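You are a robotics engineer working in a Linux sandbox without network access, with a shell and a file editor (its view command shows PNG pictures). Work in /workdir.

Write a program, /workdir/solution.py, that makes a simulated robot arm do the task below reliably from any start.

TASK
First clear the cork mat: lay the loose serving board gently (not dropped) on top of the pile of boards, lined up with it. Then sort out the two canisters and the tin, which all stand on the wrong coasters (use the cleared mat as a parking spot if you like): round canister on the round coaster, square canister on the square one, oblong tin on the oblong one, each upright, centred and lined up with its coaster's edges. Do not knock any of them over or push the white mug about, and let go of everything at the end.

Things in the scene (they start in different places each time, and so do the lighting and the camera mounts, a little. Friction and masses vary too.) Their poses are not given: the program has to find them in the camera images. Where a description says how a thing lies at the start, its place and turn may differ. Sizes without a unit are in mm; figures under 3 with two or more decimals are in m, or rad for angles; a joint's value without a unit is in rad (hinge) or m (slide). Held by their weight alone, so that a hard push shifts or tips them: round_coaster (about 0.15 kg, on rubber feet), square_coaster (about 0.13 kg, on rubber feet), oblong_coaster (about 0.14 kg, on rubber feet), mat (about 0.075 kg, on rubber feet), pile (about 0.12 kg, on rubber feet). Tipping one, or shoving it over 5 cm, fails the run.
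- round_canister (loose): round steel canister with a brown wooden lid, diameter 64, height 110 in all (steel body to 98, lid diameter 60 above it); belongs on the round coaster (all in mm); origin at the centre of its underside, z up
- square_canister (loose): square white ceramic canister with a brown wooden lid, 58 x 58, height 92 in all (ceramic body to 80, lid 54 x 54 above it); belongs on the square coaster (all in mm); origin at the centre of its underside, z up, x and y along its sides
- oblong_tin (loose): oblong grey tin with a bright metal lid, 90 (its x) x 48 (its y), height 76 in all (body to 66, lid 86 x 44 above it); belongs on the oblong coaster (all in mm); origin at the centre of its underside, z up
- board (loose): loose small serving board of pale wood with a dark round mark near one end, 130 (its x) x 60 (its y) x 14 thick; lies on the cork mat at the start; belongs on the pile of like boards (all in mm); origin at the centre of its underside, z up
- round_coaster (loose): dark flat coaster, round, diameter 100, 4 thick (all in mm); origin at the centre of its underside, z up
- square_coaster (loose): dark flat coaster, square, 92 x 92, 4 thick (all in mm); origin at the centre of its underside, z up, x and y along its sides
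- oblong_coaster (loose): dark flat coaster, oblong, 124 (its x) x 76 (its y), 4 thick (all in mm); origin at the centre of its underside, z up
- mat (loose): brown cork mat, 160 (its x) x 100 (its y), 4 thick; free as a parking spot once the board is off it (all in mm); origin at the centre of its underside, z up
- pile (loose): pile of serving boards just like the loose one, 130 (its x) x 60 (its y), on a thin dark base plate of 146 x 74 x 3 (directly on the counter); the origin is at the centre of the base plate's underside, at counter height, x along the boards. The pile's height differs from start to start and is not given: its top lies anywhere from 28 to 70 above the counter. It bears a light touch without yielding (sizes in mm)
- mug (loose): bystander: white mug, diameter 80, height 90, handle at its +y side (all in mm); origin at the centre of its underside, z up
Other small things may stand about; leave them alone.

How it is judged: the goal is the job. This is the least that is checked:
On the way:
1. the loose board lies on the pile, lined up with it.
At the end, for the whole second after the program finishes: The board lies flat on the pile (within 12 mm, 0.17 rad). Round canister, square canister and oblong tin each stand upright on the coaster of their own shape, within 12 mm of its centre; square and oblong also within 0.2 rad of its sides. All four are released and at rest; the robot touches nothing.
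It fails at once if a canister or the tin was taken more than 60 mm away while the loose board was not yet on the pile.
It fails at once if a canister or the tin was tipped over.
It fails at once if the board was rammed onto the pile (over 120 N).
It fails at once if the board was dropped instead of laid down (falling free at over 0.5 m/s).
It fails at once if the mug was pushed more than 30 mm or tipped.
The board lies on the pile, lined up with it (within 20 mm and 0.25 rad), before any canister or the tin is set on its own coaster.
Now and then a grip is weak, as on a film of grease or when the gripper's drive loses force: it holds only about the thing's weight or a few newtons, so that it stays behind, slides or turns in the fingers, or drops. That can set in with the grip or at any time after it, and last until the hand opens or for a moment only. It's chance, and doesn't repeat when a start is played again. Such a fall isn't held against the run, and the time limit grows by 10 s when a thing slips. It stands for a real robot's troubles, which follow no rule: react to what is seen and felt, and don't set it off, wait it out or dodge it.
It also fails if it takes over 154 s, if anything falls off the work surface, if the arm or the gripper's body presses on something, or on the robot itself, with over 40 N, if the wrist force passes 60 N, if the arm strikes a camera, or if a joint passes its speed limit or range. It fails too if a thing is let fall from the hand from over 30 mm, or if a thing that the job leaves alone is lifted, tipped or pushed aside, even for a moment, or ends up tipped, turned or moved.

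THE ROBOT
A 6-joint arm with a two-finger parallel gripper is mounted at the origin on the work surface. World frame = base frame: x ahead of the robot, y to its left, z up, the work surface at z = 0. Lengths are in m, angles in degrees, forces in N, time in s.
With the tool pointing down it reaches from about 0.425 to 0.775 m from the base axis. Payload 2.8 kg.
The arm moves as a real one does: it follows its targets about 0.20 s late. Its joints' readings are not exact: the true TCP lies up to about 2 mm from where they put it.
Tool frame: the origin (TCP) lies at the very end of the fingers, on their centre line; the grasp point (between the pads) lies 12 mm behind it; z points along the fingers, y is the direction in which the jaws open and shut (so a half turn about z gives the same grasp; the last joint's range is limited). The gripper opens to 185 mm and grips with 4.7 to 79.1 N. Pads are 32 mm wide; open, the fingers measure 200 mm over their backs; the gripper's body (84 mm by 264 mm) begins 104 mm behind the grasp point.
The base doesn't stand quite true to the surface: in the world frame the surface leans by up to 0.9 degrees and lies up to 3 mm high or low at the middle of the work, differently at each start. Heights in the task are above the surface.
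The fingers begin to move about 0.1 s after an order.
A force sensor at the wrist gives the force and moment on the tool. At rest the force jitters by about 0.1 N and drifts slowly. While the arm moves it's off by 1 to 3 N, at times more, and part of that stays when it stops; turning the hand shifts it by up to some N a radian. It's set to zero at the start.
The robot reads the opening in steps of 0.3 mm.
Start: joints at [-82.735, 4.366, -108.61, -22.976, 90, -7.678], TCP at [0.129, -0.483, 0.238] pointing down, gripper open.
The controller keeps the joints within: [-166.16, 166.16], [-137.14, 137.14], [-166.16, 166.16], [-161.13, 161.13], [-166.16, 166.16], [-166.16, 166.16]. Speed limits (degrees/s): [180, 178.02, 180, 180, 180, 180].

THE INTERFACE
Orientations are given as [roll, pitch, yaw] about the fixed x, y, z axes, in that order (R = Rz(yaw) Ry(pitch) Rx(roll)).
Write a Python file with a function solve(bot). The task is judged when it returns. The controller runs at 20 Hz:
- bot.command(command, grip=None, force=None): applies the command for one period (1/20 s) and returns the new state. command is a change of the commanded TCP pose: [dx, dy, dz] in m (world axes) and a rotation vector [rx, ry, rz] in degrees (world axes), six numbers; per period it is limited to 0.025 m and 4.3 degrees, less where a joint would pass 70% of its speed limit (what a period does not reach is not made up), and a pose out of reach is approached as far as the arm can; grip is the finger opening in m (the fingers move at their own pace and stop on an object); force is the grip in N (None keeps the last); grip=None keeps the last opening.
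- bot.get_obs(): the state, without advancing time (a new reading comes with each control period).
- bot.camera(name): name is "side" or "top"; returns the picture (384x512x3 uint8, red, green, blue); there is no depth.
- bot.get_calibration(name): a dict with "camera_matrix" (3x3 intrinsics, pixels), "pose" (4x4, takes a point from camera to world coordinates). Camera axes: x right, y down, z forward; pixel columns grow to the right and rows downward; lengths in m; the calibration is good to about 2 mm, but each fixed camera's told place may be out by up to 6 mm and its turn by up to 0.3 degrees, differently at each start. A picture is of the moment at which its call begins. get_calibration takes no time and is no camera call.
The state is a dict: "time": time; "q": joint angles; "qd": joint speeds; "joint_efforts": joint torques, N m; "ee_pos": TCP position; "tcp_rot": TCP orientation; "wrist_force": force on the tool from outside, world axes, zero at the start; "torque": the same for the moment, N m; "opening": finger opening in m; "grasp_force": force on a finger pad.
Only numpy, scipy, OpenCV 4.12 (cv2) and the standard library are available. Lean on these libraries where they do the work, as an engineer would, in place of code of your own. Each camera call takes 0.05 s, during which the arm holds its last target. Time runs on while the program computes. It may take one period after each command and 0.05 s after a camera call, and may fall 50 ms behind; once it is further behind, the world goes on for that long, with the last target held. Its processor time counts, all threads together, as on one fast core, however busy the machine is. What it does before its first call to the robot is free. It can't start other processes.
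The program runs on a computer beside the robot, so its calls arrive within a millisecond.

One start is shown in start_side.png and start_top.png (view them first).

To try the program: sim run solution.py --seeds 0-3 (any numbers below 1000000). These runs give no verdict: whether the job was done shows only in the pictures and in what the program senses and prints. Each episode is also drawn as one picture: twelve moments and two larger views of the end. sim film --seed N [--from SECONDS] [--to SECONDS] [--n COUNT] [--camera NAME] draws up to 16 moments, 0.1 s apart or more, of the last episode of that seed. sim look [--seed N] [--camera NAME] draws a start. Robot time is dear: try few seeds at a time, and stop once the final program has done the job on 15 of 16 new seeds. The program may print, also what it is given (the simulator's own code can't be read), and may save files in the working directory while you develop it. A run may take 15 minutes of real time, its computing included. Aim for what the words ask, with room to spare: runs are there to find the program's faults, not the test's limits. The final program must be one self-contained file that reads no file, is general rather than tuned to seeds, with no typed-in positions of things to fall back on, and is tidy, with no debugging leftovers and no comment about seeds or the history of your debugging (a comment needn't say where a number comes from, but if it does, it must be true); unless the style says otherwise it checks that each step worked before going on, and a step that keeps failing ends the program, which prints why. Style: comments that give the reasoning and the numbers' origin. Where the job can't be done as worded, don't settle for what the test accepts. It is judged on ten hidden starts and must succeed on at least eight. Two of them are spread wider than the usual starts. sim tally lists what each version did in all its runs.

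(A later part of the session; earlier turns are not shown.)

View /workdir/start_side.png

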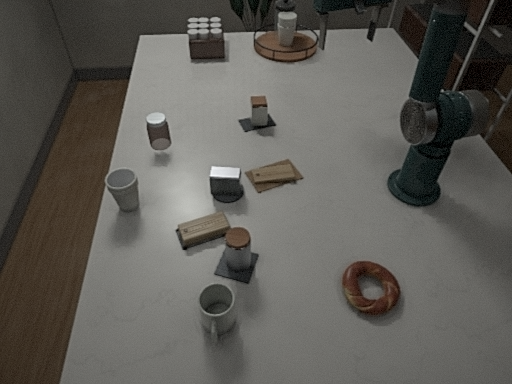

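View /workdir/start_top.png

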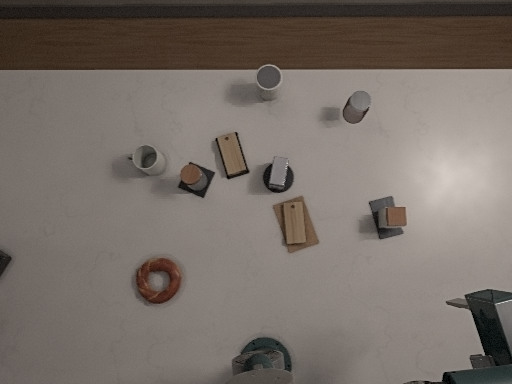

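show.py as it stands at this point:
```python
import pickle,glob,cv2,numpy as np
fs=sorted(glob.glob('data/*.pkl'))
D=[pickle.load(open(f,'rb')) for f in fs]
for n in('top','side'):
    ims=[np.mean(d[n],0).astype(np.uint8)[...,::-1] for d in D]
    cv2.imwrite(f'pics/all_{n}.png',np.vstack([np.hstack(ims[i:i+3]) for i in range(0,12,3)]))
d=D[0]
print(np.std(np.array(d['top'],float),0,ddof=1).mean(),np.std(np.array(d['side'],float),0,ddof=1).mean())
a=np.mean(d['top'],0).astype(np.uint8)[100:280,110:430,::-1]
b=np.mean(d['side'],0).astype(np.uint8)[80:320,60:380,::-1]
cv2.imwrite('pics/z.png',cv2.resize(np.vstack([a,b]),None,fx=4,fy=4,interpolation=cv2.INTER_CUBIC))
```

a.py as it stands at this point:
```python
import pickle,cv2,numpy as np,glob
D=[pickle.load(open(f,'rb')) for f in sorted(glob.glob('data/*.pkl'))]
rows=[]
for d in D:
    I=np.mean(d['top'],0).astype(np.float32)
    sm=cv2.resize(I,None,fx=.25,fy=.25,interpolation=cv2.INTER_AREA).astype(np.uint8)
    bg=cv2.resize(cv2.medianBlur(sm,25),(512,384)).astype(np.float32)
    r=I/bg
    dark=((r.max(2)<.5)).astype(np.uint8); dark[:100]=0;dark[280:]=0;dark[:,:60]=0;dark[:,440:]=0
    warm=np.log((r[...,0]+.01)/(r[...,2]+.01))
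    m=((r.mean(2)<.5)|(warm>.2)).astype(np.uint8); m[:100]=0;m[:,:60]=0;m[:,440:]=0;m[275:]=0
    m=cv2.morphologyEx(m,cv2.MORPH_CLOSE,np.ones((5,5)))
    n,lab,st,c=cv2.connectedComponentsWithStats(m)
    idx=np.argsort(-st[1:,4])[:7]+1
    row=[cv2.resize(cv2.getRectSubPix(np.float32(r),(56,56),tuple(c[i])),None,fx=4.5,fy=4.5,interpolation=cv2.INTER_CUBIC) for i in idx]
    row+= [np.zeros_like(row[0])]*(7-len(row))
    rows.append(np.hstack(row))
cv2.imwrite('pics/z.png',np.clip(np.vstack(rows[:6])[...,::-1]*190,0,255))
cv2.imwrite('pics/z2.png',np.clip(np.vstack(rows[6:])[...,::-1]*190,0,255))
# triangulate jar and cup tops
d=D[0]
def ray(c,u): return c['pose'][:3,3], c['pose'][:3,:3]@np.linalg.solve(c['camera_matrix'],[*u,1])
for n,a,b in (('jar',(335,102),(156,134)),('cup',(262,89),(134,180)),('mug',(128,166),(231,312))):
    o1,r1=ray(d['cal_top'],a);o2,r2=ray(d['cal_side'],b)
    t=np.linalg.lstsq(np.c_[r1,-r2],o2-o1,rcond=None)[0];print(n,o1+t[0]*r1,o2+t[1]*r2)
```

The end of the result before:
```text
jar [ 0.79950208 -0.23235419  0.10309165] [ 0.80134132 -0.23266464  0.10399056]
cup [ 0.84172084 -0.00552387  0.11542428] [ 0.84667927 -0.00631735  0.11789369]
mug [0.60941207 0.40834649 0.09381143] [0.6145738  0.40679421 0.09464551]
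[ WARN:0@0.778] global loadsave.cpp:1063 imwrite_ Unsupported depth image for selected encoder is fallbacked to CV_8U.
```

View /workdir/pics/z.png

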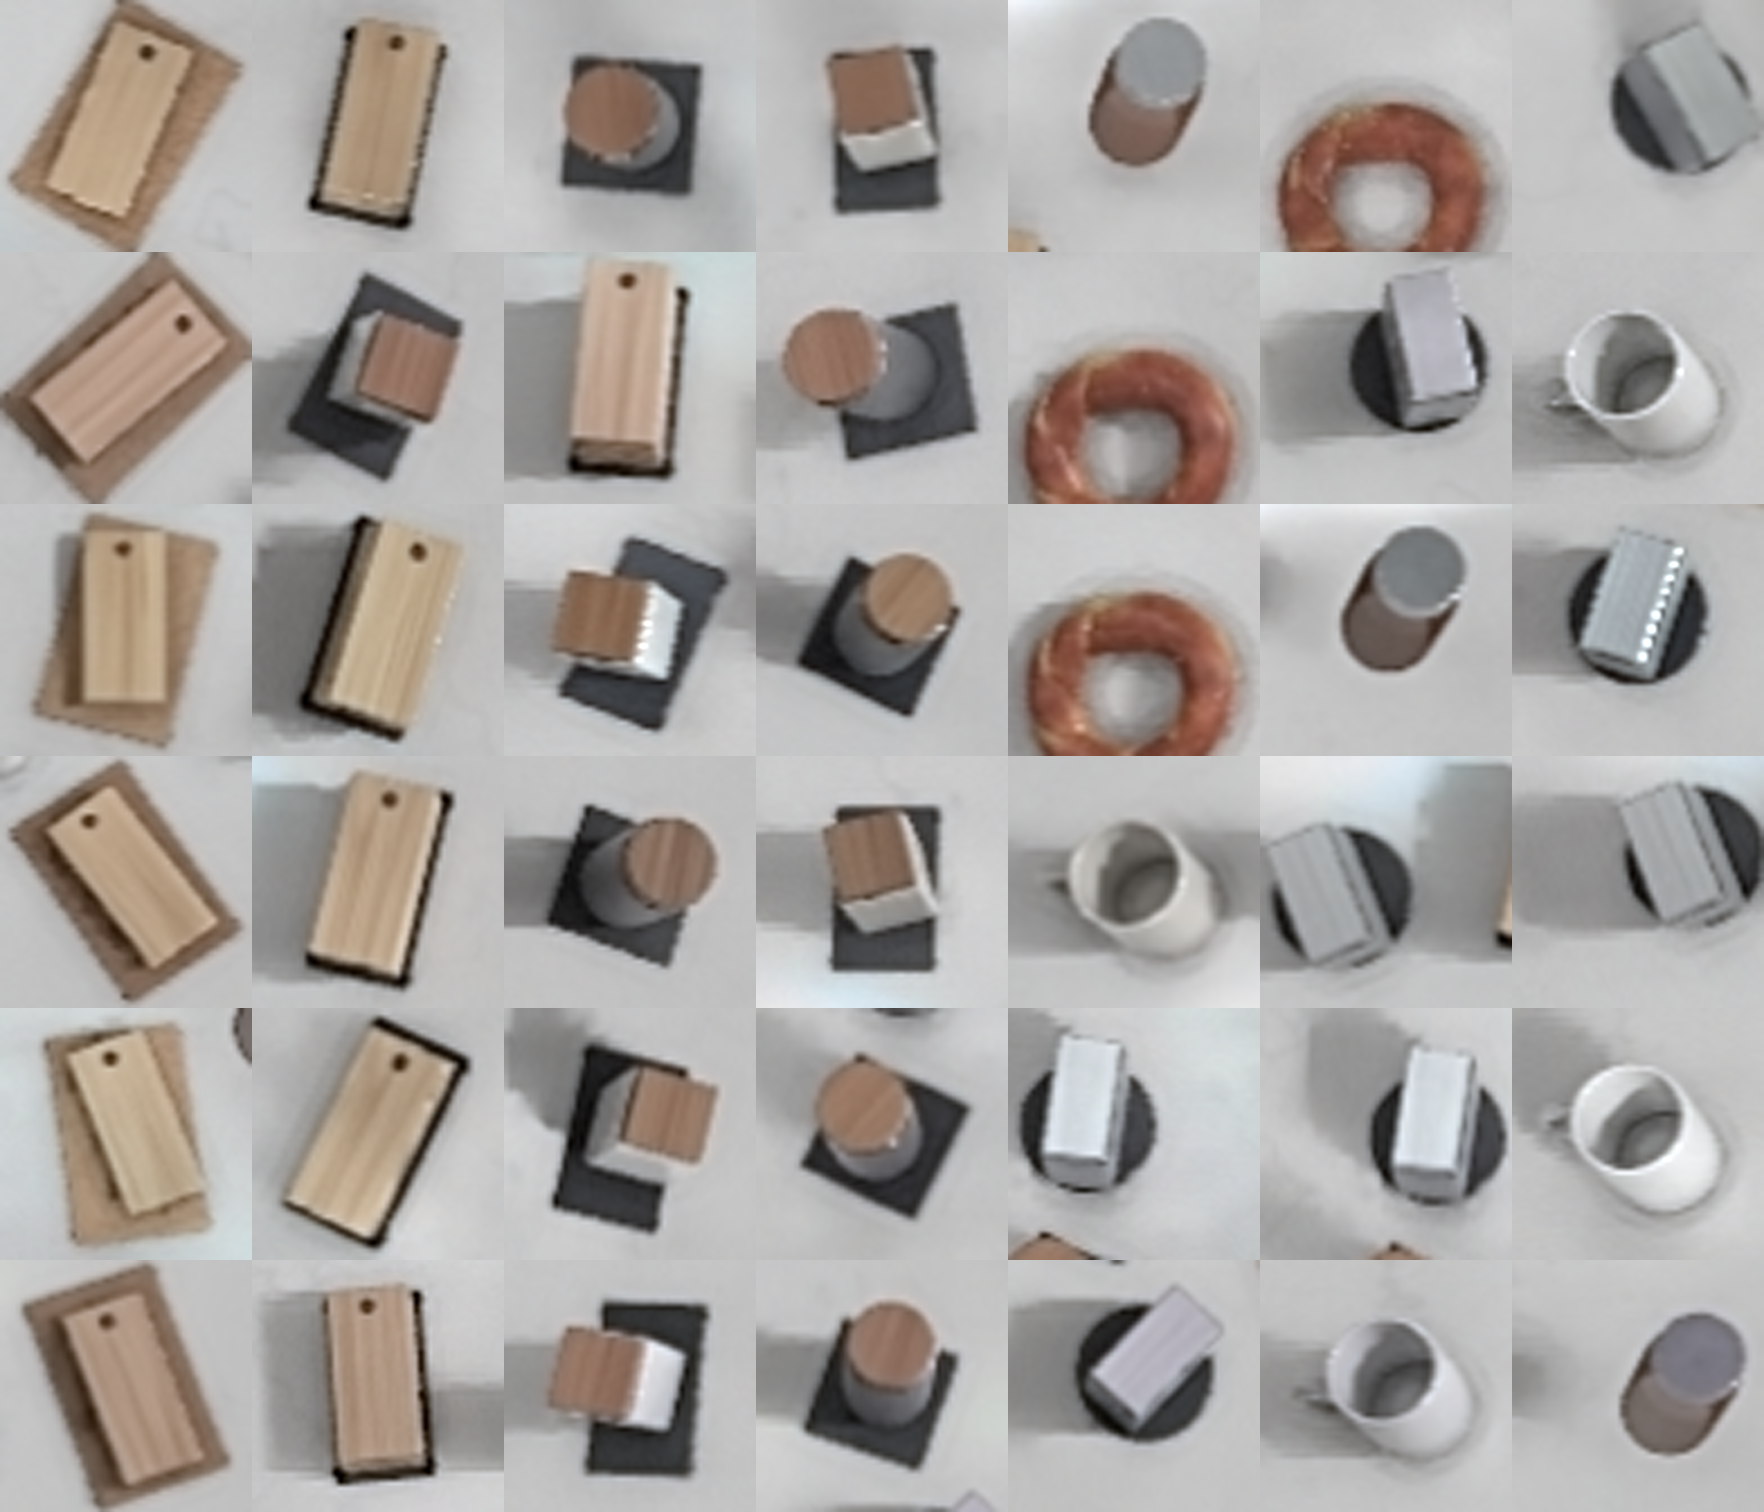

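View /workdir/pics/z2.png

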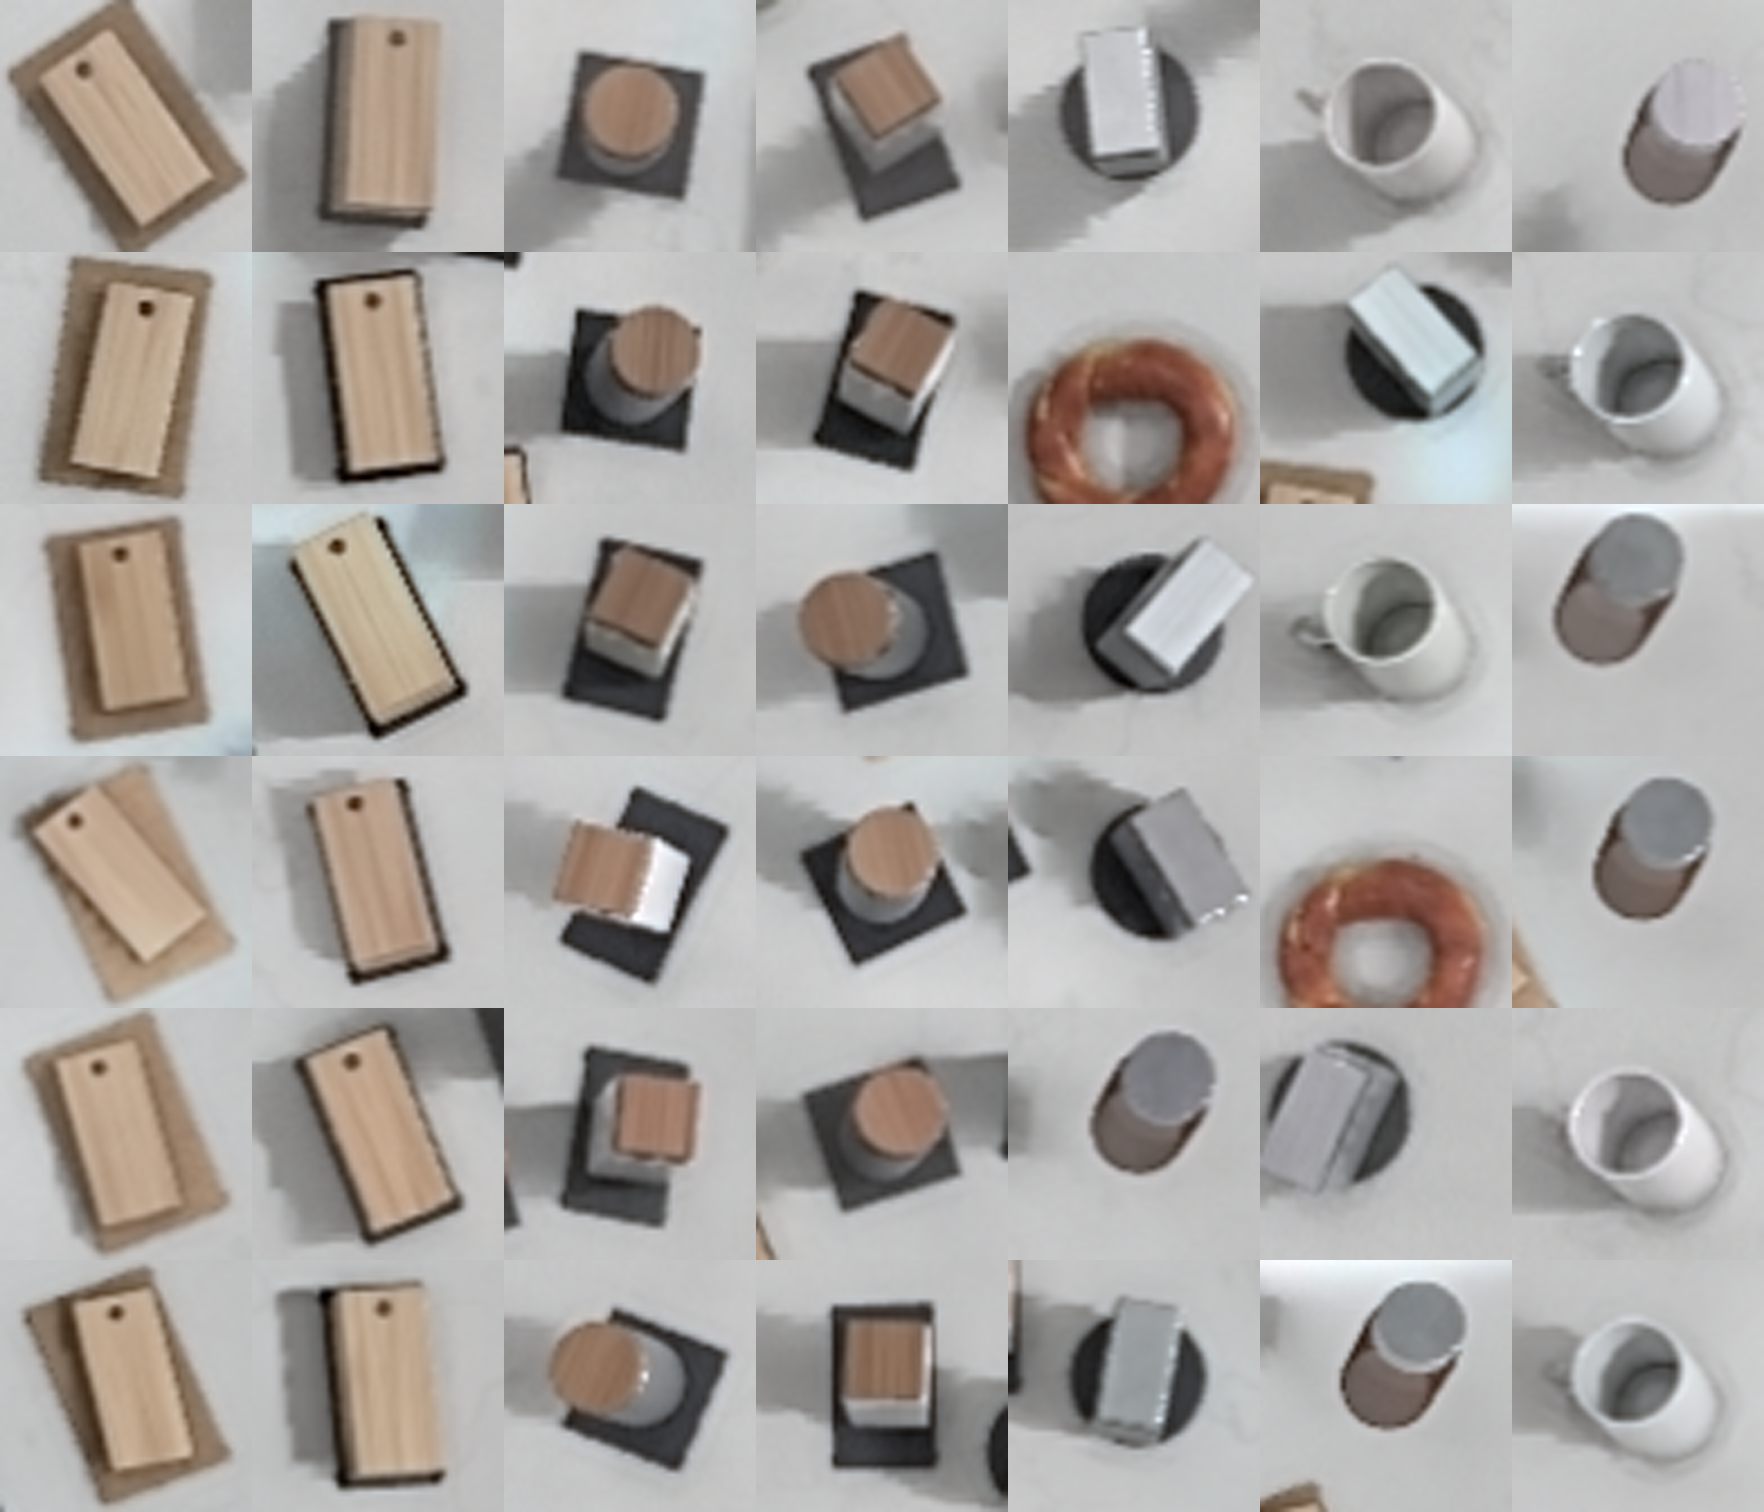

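```bash
cd /workdir; cat > part1.py <<'E'
"""Lay the loose board on the pile, then put each container on its own coaster.

Things are found by fitting their known shapes to the top camera's picture (the
side camera often looks into glare). That camera is first aligned with the arm
by showing it the gripper's body. Heights that matter are found by touch. The
job is a loop: look, move the next thing that is out of place, look again. So
every move is checked, and a slip or a poor placement is just one more move.

Lengths are in m and angles in rad unless said otherwise.
"""
from collections import Counter, namedtuple
from dataclasses import dataclass, replace
from functools import lru_cache

import cv2
import numpy as np
from scipy import ndimage, sparse
from scipy.optimize import least_squares, linear_sum_assignment
from scipy.sparse.csgraph import dijkstra
from scipy.spatial.transform import Rotation

cv2.setNumThreads(1)  # all threads' time counts, so more of them gain nothing


class Failure(Exception):
    """A step could not be made to work; the message says why."""


# ---------------------------------------------------------------- shapes

# An upright box or cylinder: size, bottom and top, look of the top face, and
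# offset along the thing's x axis.
Slab = namedtuple("Slab", "lx ly z0 z1 round look dx", defaults=(0.0,))

FLAT = 0.004  # thickness of the mat and the coasters
BOARD_THICKNESS = 0.014
PILE_RANGE = (0.028, 0.070)

# Sizes are from the task, except where marked as measured in camera pictures.
MARK = Slab(0.013, 0.013, BOARD_THICKNESS, BOARD_THICKNESS, True, "mark", 0.048)  # measured
SHAPES = {
    "round canister": (Slab(0.064, 0.064, 0, 0.098, True, None),
                       Slab(0.060, 0.060, 0.098, 0.110, True, "warm")),
    "square canister": (Slab(0.058, 0.058, 0, 0.080, False, None),
                        Slab(0.054, 0.054, 0.080, 0.092, False, "warm")),
    "oblong tin": (Slab(0.090, 0.048, 0, 0.066, False, None),
                   Slab(0.086, 0.044, 0.066, 0.076, False, "grey")),
    "round coaster": (Slab(0.100, 0.100, 0, FLAT, True, "dark"),),
    "square coaster": (Slab(0.092, 0.092, 0, FLAT, False, "dark"),),
    "oblong coaster": (Slab(0.124, 0.076, 0, FLAT, False, "dark"),),
    "mat": (Slab(0.160, 0.100, 0, FLAT, False, "warm"),),
    "board": (Slab(0.130, 0.060, 0, BOARD_THICKNESS, False, "warm"), MARK),
    # The gripper's housing, heights above the TCP; measured, but for its length.
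    "hand": (Slab(0.050, 0.264, 0.133, 0.222, False, "outline"),),
}
HOME = {"round canister": "round coaster", "square canister": "square coaster",
        "oblong tin": "oblong coaster"}
# The turn after which a thing looks the same again; 0 if it is round. The
# mark tells the ends of a board apart.
PERIOD = {"round canister": 0, "round coaster": 0,
          "square canister": np.pi / 2, "square coaster": np.pi / 2,
          "oblong tin": np.pi, "oblong coaster": np.pi, "mat": np.pi,
          "board": 2 * np.pi, "pile": 2 * np.pi, "hand": np.pi}


def pile_shape(top):
    return (Slab(0.146, 0.074, 0, 0.003, False, "dark"),
            Slab(0.130, 0.060, 0.003, top, False, "warm"), MARK._replace(z0=top, z1=top))


def wrap(angle, period):
    """The smallest turn that has the same effect on a shape of this period."""
    return (angle + period / 2) % period - period / 2 if period else 0.0


def rot2(yaw):
    c, s = np.cos(yaw), np.sin(yaw)
    return np.array([[c, -s], [s, c]])


def slab_distance(slab, local):
    """Distance of points (in the thing's frame) from a slab's footprint; negative inside."""
    x, y = np.abs(local[..., 0] - slab.dx), np.abs(local[..., 1])
    if slab.round:
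        return np.hypot(x, y) - slab.lx / 2
    x, y = x - slab.lx / 2, y - slab.ly / 2
    return np.hypot(np.maximum(x, 0), np.maximum(y, 0)) + np.minimum(np.maximum(x, y), 0)


@lru_cache(maxsize=None)
def slab_samples(slab):
    """Points round a slab's outline, their outward normals, and points inside it."""
    half = np.array([slab.lx, slab.ly]) / 2
    if slab.round:
        angles = np.linspace(0, 2 * np.pi, max(16, int(np.pi * slab.lx / 0.005)), endpoint=False)
        normals = np.c_[np.cos(angles), np.sin(angles)]
        rim = normals * half
    else:
        rim, normals = [], []
        for axis in (0, 1):
            reach = half[1 - axis] - 0.004  # corners are blurred, so stay off them
            for along in np.linspace(-reach, reach, int(2 * reach / 0.005) + 1):
                for sign in (-1, 1):
                    rim.append(np.roll([sign * half[axis], along], axis))
                    normals.append(np.roll([sign, 0.0], axis))
        rim, normals = np.array(rim), np.array(normals)
    inside = np.vstack([rim[::3] - 0.005 * normals[::3], rim[1::6] / 2])
    return rim + [slab.dx, 0], normals, inside + [slab.dx, 0]


@dataclass
class Thing:
    name: str
    xy: np.ndarray
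    yaw: float = 0.0
    z: float = 0.0  # height of the underside
    slabs: tuple = None
    score: float = 0.0  # how well it matched the picture, about 0 to 1

    def __post_init__(self):
        self.slabs = self.slabs or SHAPES[self.name]

    @property
    def top(self):
        return self.z + self.slabs[-1].z1

    @property
    def radius(self):
        base = self.slabs[0]
        return base.lx / 2 if base.round else np.hypot(base.lx, base.ly) / 2

    def local(self, xy):
        return (xy - self.xy) @ rot2(self.yaw)

    def distance(self, xy):
        return slab_distance(self.slabs[0], self.local(xy))

    def hides(self, points, eye, margin, first=0):
        """Which 3-D points lie behind this thing's slabs, from `first` on, as seen from `eye`."""
        hidden = np.zeros(len(points), bool)
        for slab in self.slabs[first:]:
            levels = self.z + np.linspace(slab.z0, slab.z1, 2 + int((slab.z1 - slab.z0) / 0.02))
            share = (levels[:, None] - points[:, 2]) / (eye[2] - points[:, 2])
            on_ray = points[:, :2] + share[..., None] * (eye[:2] - points[:, :2])
            hidden |= ((slab_distance(slab, self.local(on_ray)) < margin) & (share > -1e-6)).any(0)
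        return hidden


# ---------------------------------------------------------------- vision

# Pictures are redrawn as seen on the plane z = 0: rows run along x, columns
# along y. A cell is a little finer than the camera's 3.3 mm pixels.
CELL = 0.0025
MAP_ORIGIN = np.array([0.1, -0.8])
MAP_SIZE = (360, 640)
MAP_XY = MAP_ORIGIN + CELL * np.stack(np.indices(MAP_SIZE), -1)
REACH = (0.40, 0.775)
# Where things are looked for: the arm's reach with a margin, in front of the base.
WORK_AREA = ((np.linalg.norm(MAP_XY, axis=-1) > REACH[0] - 0.06)
             & (np.linalg.norm(MAP_XY, axis=-1) < REACH[1] + 0.02) & (MAP_XY[..., 0] > 0.18))
GOOD_MATCH = 0.5


def ramp(value, zero, one):
    return np.clip((value - zero) / (one - zero), 0, 1)


def counter_colour(picture):
    """The bare counter's colour at each pixel: a median over far more than any thing covers."""
    small = cv2.resize(picture, None, fx=0.25, fy=0.25, interpolation=cv2.INTER_AREA)
    smooth = cv2.medianBlur(np.rint(small).astype(np.uint8), 25).astype(np.float32)
    return np.maximum(cv2.resize(cv2.GaussianBlur(smooth, (0, 0), 1.5), picture.shape[1::-1]), 1)


def plane_to_picture(matrix, pose, z=0.0):
    """Homography from (x, y) at height z to pixels."""
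    to_camera = np.linalg.inv(pose)[:3]
    return matrix @ np.c_[to_camera[:, :2], to_camera[:, 2] * z + to_camera[:, 3]]


class View:
    """A top picture, freed of lighting and perspective, to which shapes are fitted."""

    def __init__(self, picture, counter, matrix, pose):
        self.eye = pose[:3, 3]
        cell_to_xy = np.array([[0, CELL, MAP_ORIGIN[0]], [CELL, 0, MAP_ORIGIN[1]], [0, 0, 1]])
        self.rgb = cv2.warpPerspective(  # the bare counter becomes (1, 1, 1)
            picture / counter, plane_to_picture(matrix, pose) @ cell_to_xy, MAP_SIZE[::-1],
            flags=cv2.INTER_CUBIC | cv2.WARP_INVERSE_MAP, borderMode=cv2.BORDER_REPLICATE)
        smooth = cv2.GaussianBlur(self.rgb, (0, 0), 0.7)
        red, _, blue = cv2.split(smooth)
        light = smooth.mean(2)
        # Wood and cork are clearly redder than the counter. Coasters are under
        # 0.4 as bright as it, while shadows mostly stay above 0.55.
        warm = ramp((red - blue) / (red + blue + 0.2), 0.04, 0.10)
        dark = ramp(light, 0.55, 0.40) * (1 - warm)
        self.looks = {"warm": warm, "dark": dark, "grey": (1 - warm) * (1 - dark)}
        # Channels: brightness, and redness, which shadows and grey neighbours leave alone.
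        both = cv2.merge([light, 1.5 * (red - blue)])
        self.slopes = np.dstack([cv2.Sobel(both, -1, 0, 1, scale=1 / 8),
                                 cv2.Sobel(both, -1, 1, 0, scale=1 / 8)])

    def read(self, image, points, shifts):
        """The image's values where the 3-D points appear, for each shift in x and y."""
        zoom = (self.eye[2] / (self.eye[2] - points[:, 2]) / CELL).astype(np.float32)
        base = (self.eye[:2] - MAP_ORIGIN) / CELL + (points[:, :2] - self.eye[:2]) * zoom[:, None]
        row, col = (np.float32(base[:, i]) + np.float32(shifts[:, i, None]) * zoom for i in (0, 1))
        return cv2.remap(image, col, row, cv2.INTER_LINEAR)

    def visible(self, thing, others):
        """The thing's visible edges, as (points, normals, weights, darker inside), and faces."""
        turn = rot2(thing.yaw).T
        edges, faces = [], []
        for index, slab in enumerate(thing.slabs):
            rim, normals, inside = slab_samples(slab)
            rim, normals = rim @ turn + thing.xy, normals @ turn
            facing = ((self.eye[:2] - rim) * normals).sum(1) > 0
            darker = slab.look in ("dark", "mark", "outline")
            points = np.c_[rim, thing.z + np.where(facing, slab.z0, slab.z1)]  # the silhouette
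            if index > 0 or slab.z1 - slab.z0 < 0.02:  # only the top edge of a thin slab shows
                points[:, 2] = thing.z + slab.z1
            if slab.look == "warm" and slab.z1 - slab.z0 > 0.01:  # wooden sides show as well
                points = np.vstack([points, np.c_[rim, np.full(len(rim), thing.z + slab.z0)][facing]])
                normals = np.vstack([normals, normals[facing]])
            count = len(points)
            if slab.look in self.looks:
                level = np.full(len(inside), thing.z + slab.z1)
                points = np.vstack([points, np.c_[inside @ turn + thing.xy, level]])
            shown = ~thing.hides(points, self.eye, 0.0025, first=index + 1)
            for other in others:
                shown &= ~other.hides(points, self.eye, 0.003)
            weight = 2.0 if slab.look == "mark" else 1.0  # small, but the surest feature of a board
            edges.append(np.c_[points[:count], normals, np.tile([weight, darker], (count, 1))][shown[:count]])
            if shown[count:].any():
                faces.append((points[count:][shown[count:]], self.looks[slab.look]))
        edges = np.vstack(edges)
        return (edges[:, :3], np.float32(edges[:, 3:5]), np.float32(edges[:, 5]), edges[:, 6] > 0), faces

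    def match(self, thing, shifts, others):
        """How well the thing fits the picture at each shift: edges in place, faces the right colour."""
        (points, normals, weights, darker), faces = self.visible(thing, others)
        if len(points) < 8:
            return np.zeros(len(shifts))
        slopes = self.read(self.slopes, points, shifts)
        nx, ny = normals.T
        light = slopes[..., 0] * nx + slopes[..., 2] * ny
        redness = slopes[..., 1] * nx + slopes[..., 3] * ny
        askew = np.abs(slopes[..., 0] * ny - slopes[..., 2] * nx)
        edge = np.where(darker, light, np.sqrt(light * light + redness * redness))
        edge = np.maximum(edge - 0.5 * askew, 0)
        # Saturating keeps one strong edge from outvoting several faint ones.
        score = (edge / (edge + 0.05)) @ weights / weights.sum()
        if faces:
            colour = np.hstack([self.read(look, inside, shifts) for inside, look in faces]).mean(1)
            score = score * (0.3 + 0.7 * colour)
        return score

    def best_on_grid(self, thing, span, step, yaws, others):
        """The best shift within the span, for each of the yaws."""
        count = int(round(span / step))
        shifts = step * (np.indices((2 * count + 1,) * 2).reshape(2, -1).T - count)
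        results = []
        for yaw in yaws:
            scores = self.match(replace(thing, yaw=yaw), shifts, others)
            best = scores.argmax()
            results.append(replace(thing, xy=thing.xy + shifts[best], yaw=yaw, score=scores[best]))
        return sorted(results, key=lambda result: -result.score)

    def refine(self, thing, others=()):
        """Polish a pose that is right to about a pixel."""
        turns = np.radians([-3, 0, 3] if PERIOD[thing.name] else [0])
        for scale in (1, 0.5, 0.25):
            thing = self.best_on_grid(thing, 0.003 * scale, 0.001 * scale,
                                      thing.yaw + scale * turns, others)[0]
        return thing

    def find(self, thing, span, others=(), yaws=None):
        """The thing's best pose within `span` of where it is thought to be; any yaw by default."""
        if yaws is None:
            yaws = np.arange(0, PERIOD[thing.name] or 0.01, np.radians(7.5))
        rough = self.best_on_grid(thing, span, 0.003, yaws, others)
        return max((self.refine(guess, others) for guess in rough[:2]), key=lambda fit: fit.score)

    def covered_by(self, things, margin):
        """Map cells in which one of the things appears."""
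        covered = np.zeros(MAP_SIZE, bool)
        for thing in things:
            near = np.linalg.norm(MAP_XY - thing.xy, axis=-1) < thing.radius + 0.08
            covered[near] |= thing.hides(np.c_[MAP_XY[near], np.zeros(near.sum())], self.eye, margin)
        return covered

    def sightings(self, look, slabs, count, taken):
        """Rough (place, yaw) of the patches of a colour that best fill one of these outlines."""
        patch = (self.looks[look] * ~self.covered_by(taken, 0.006))[::2, ::2].astype(np.float32)
        offsets = 2 * CELL * (np.stack(np.indices((45, 45)), -1) - 22)
        yaws = np.radians(np.arange(0, 180, 10))
        fill = np.full((len(yaws),) + patch.shape, -1.0, np.float32)
        for slab in slabs:
            for index, yaw in enumerate(yaws):
                distance = slab_distance(slab, offsets @ rot2(yaw))
                # Only a band inside the outline counts: something may stand in the middle.
                inner, outer = (distance < 0) & (distance > -0.02), (distance > 0) & (distance < 0.012)
                kernel = np.float32(inner / inner.sum() - outer / outer.sum())
                fill[index] = np.maximum(fill[index], cv2.filter2D(patch, -1, kernel))
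        places = MAP_XY[::2, ::2]
        best = np.where(WORK_AREA[::2, ::2], fill.max(0), -1)
        found = []
        for _ in range(count):
            cell = np.unravel_index(best.argmax(), best.shape)
            found.append((places[cell], yaws[fill[:, cell[0], cell[1]].argmax()]))
            best[np.linalg.norm(places - places[cell], axis=-1) < 0.09] = -1
        return found

    def clutter(self, known):
        """Map cells covered by things other than the known ones.

        Things have sharp edges, shadows and the counter's veins don't. A thing's
        image on the map always covers its footprint, so this errs on the safe side.
        """
        detail = np.abs(cv2.GaussianBlur(self.rgb, (0, 0), 0.7) - cv2.GaussianBlur(self.rgb, (0, 0), 2)).max(2)
        marks = ((detail > 0.035) | (self.looks["warm"] > 0.9)) & ~self.covered_by(known, 0.012)
        joined = cv2.morphologyEx(np.uint8(marks), cv2.MORPH_CLOSE, np.ones((5, 5)))
        clutter = np.zeros(MAP_SIZE, np.uint8)
        for outline in cv2.findContours(joined, cv2.RETR_EXTERNAL, cv2.CHAIN_APPROX_SIMPLE)[0]:
            hull = cv2.convexHull(outline)
            area = cv2.contourArea(hull) * CELL ** 2
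            if area > 0.02 ** 2:  # anything smaller is a speck of noise
                # A white thing shows only part of its outline, so fill it out;
                # not so the counter's edge and what touches it.
                cv2.drawContours(clutter, [hull if area < 0.2 ** 2 else outline], -1, 1, cv2.FILLED)
        return clutter > 0


def near_yaws(yaw, both_ends=False):
    spread = yaw + np.radians([-10, -5, 0, 5, 10])
    return np.r_[spread, spread + np.pi] if both_ends else spread


def best_of(fits):
    return max(fits, key=lambda fit: fit.score)


def find_pile(view, taken):
    """The pile, with a rough height from the parallax between its top and its base plate."""
    tops = np.linspace(*PILE_RANGE, 7)
    pile = best_of(view.find(Thing("pile", xy, slabs=pile_shape(top)), 0.021, yaws=near_yaws(yaw, True))
                   for xy, yaw in view.sightings("warm", SHAPES["board"][:1], 2, taken)
                   for top in tops[1::4])
    return best_of(view.find(replace(pile, slabs=pile_shape(top)), 0.006, yaws=[pile.yaw]) for top in tops)


def find_containers(view, taken):
    """The three coasters and the container on each. No arrangement is assumed."""
    coaster_names = list(HOME.values())
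    sites = []
    for xy, _ in view.sightings("dark", [SHAPES[name][0] for name in coaster_names], 4, taken):
        containers = [view.find(Thing(name, xy, z=FLAT), 0.033) for name in HOME]
        coasters = [view.find(Thing(name, xy), 0.027, [best_of(containers)]) for name in coaster_names]
        sites.append((containers, coasters))
    sites.sort(key=lambda site: -sum(best_of(fits).score for fits in site))
    found = []
    for candidates in zip(*sites[:3]):  # each kind of thing occurs once
        scores = [[fit.score for fit in fits] for fits in candidates]
        found += [candidates[i][j] for i, j in zip(*linear_sum_assignment(scores, maximize=True))]
    return found


def survey(view):
    """All things of the job, by name."""
    mat = best_of(view.find(Thing("mat", xy), 0.012, yaws=near_yaws(yaw))
                  for xy, yaw in view.sightings("warm", SHAPES["mat"], 2, []))
    board = view.find(Thing("board", mat.xy, z=FLAT), 0.036)
    mat = view.refine(mat, [board])
    pile = find_pile(view, [mat, board])
    found = [mat, board, pile] + find_containers(view, [mat, board, pile])
    for thing in found:
        if thing.score < GOOD_MATCH:
            raise Failure(f"the {thing.name} was not found (best match {thing.score:.2f})")
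    return {thing.name: thing for thing in found}
E
cat > vis.py <<'E'
import numpy as np,cv2
def draw(S,v,things,clutter=None,Z=2):
    im=np.clip(v.rgb[...,::-1]*190,0,255).astype(np.uint8)
    if clutter is not None: im[clutter,0]=255
    im=cv2.resize(im,None,fx=Z,fy=Z,interpolation=cv2.INTER_CUBIC)
    for t in things:
        (p,_,_,_),_=v.visible(t,[o for o in things if o is not t and o.z>t.z and np.linalg.norm(o.xy-t.xy)<.1])
        q=v.eye[:2]+(p[:,:2]-v.eye[:2])*(v.eye[2]/(v.eye[2]-p[:,2:]))
        q=((q-S.MAP_ORIGIN)/S.CELL+.5)*Z-.5
        for r,c in q: cv2.circle(im,(int(round(c)),int(round(r))),0 if Z<3 else 1,(0,255,0) if t.z else (0,0,255),-1)
    return im
def crop(S,v,im,t,Z,R=40):
    q=v.eye[:2]+(t.xy-v.eye[:2])*1.03; r,c=(q-S.MAP_ORIGIN)/S.CELL*Z
    return cv2.getRectSubPix(im,(2*R*Z,2*R*Z),(int(c),int(r)))
E
cat > t1.py <<'E'
import pickle,cv2,numpy as np,glob,time,part1 as S,vis
S.GOOD_MATCH=0
D=[pickle.load(open(f,'rb')) for f in sorted(glob.glob('data/*.pkl'))]
rows=[];cl=[]
for d in D:
    t0=time.process_time()
    I=np.mean(d['top'][:3],0).astype(np.float32);c=d['cal_top']
    v=S.View(I,S.counter_colour(I),c['camera_matrix'],c['pose'])
    t1=time.process_time()
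    T=S.survey(v);C=v.clutter(T.values())
    print('%.2f %.2f'%(t1-t0,time.process_time()-t1),' '.join('%s %.2f'%(k[:3]+k[-3:],T[k].score) for k in sorted(T)),'h %.3f'%T['pile'].top, [round(float(np.linalg.norm(t.xy)),2) for t in list(T.values())[1:6]])
    im=vis.draw(S,v,list(T.values()),Z=4)
    rows.append(np.hstack([vis.crop(S,v,im,T[k],4) for k in ['mat','pile',*S.HOME]]))
    cl.append(vis.draw(S,v,[],C,1)[::-1,::-1])
cv2.imwrite('pics/z.png',np.vstack(rows[:6]));cv2.imwrite('pics/z2.png',np.vstack(rows[6:12]))
cv2.imwrite('pics/z3.png',np.vstack([np.hstack(cl[i:i+3]) for i in range(0,12,3)]))
E
python3 t1.py
```

View /workdir/pics/z.png

View /workdir/pics/z3.png

```text
0.17 3.29 boaard 0.69 matmat 0.70 oblter 0.79 obltin 0.32 pilile 0.63 router 0.60 router 0.25 squter 0.67 squter 0.79 h 0.056 [0.44, 0.64, 0.69, 0.44, 0.72]
0.09 2.80 boaard 0.73 matmat 0.71 oblter 0.77 obltin 0.61 pilile 0.59 router 0.58 router 0.76 squter 0.68 squter 0.79 h 0.070 [0.45, 0.7, 0.44, 0.61, 0.67]
0.04 2.53 boaard 0.68 matmat 0.66 oblter 0.77 obltin 0.66 pilile 0.62 router 0.61 router 0.77 squter 0.71 squter 0.80 h 0.063 [0.69, 0.44, 0.58, 0.53, 0.64]
0.08 2.70 boaard 0.72 matmat 0.73 oblter 0.75 obltin 0.61 pilile 0.67 router 0.57 router 0.76 squter 0.63 squter 0.80 h 0.049 [0.71, 0.47, 0.67, 0.6, 0.5]
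0.04 2.68 boaard 0.65 matmat 0.67 oblter 0.81 obltin 0.68 pilile 0.66 router 0.62 router 0.80 squter 0.68 squter 0.80 h 0.028 [0.71, 0.45, 0.61, 0.68, 0.55]
0.04 2.21 boaard 0.69 matmat 0.74 oblter 0.81 obltin 0.66 pilile 0.65 router 0.61 router 0.75 squter 0.69 squter 0.77 h 0.042 [0.58, 0.68, 0.56, 0.49, 0.63]
0.04 2.56 boaard 0.73 matmat 0.71 oblter 0.76 obltin 0.65 pilile 0.58 router 0.62 router 0.68 squter 0.59 squter 0.76 h 0.063 [0.5, 0.54, 0.48, 0.69, 0.57]
0.04 2.55 boaard 0.75 matmat 0.73 oblter 0.73 obltin 0.66 pilile 0.66 router 0.63 router 0.80 squter 0.70 squter 0.78 h 0.042 [0.46, 0.44, 0.6, 0.71, 0.59]
0.04 2.59 boaard 0.69 matmat 0.73 oblter 0.76 obltin 0.67 pilile 0.58 router 0.59 router 0.77 squter 0.65 squter 0.81 h 0.070 [0.71, 0.52, 0.6, 0.59, 0.47]
0.03 2.32 boaard 0.64 matmat 0.63 oblter 0.81 obltin 0.58 pilile 0.64 router 0.65 router 0.77 squter 0.71 squter 0.81 h 0.042 [0.71, 0.7, 0.57, 0.53, 0.55]
0.03 2.62 boaard 0.68 matmat 0.67 oblter 0.77 obltin 0.54 pilile 0.60 router 0.61 router 0.75 squter 0.65 squter 0.75 h 0.049 [0.67, 0.45, 0.63, 0.55, 0.48]
0.04 2.45 boaard 0.73 matmat 0.72 oblter 0.72 obltin 0.67 pilile 0.63 router 0.63 router 0.76 squter 0.69 squter 0.79 h 0.035 [0.68, 0.51, 0.53, 0.53, 0.57]
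```

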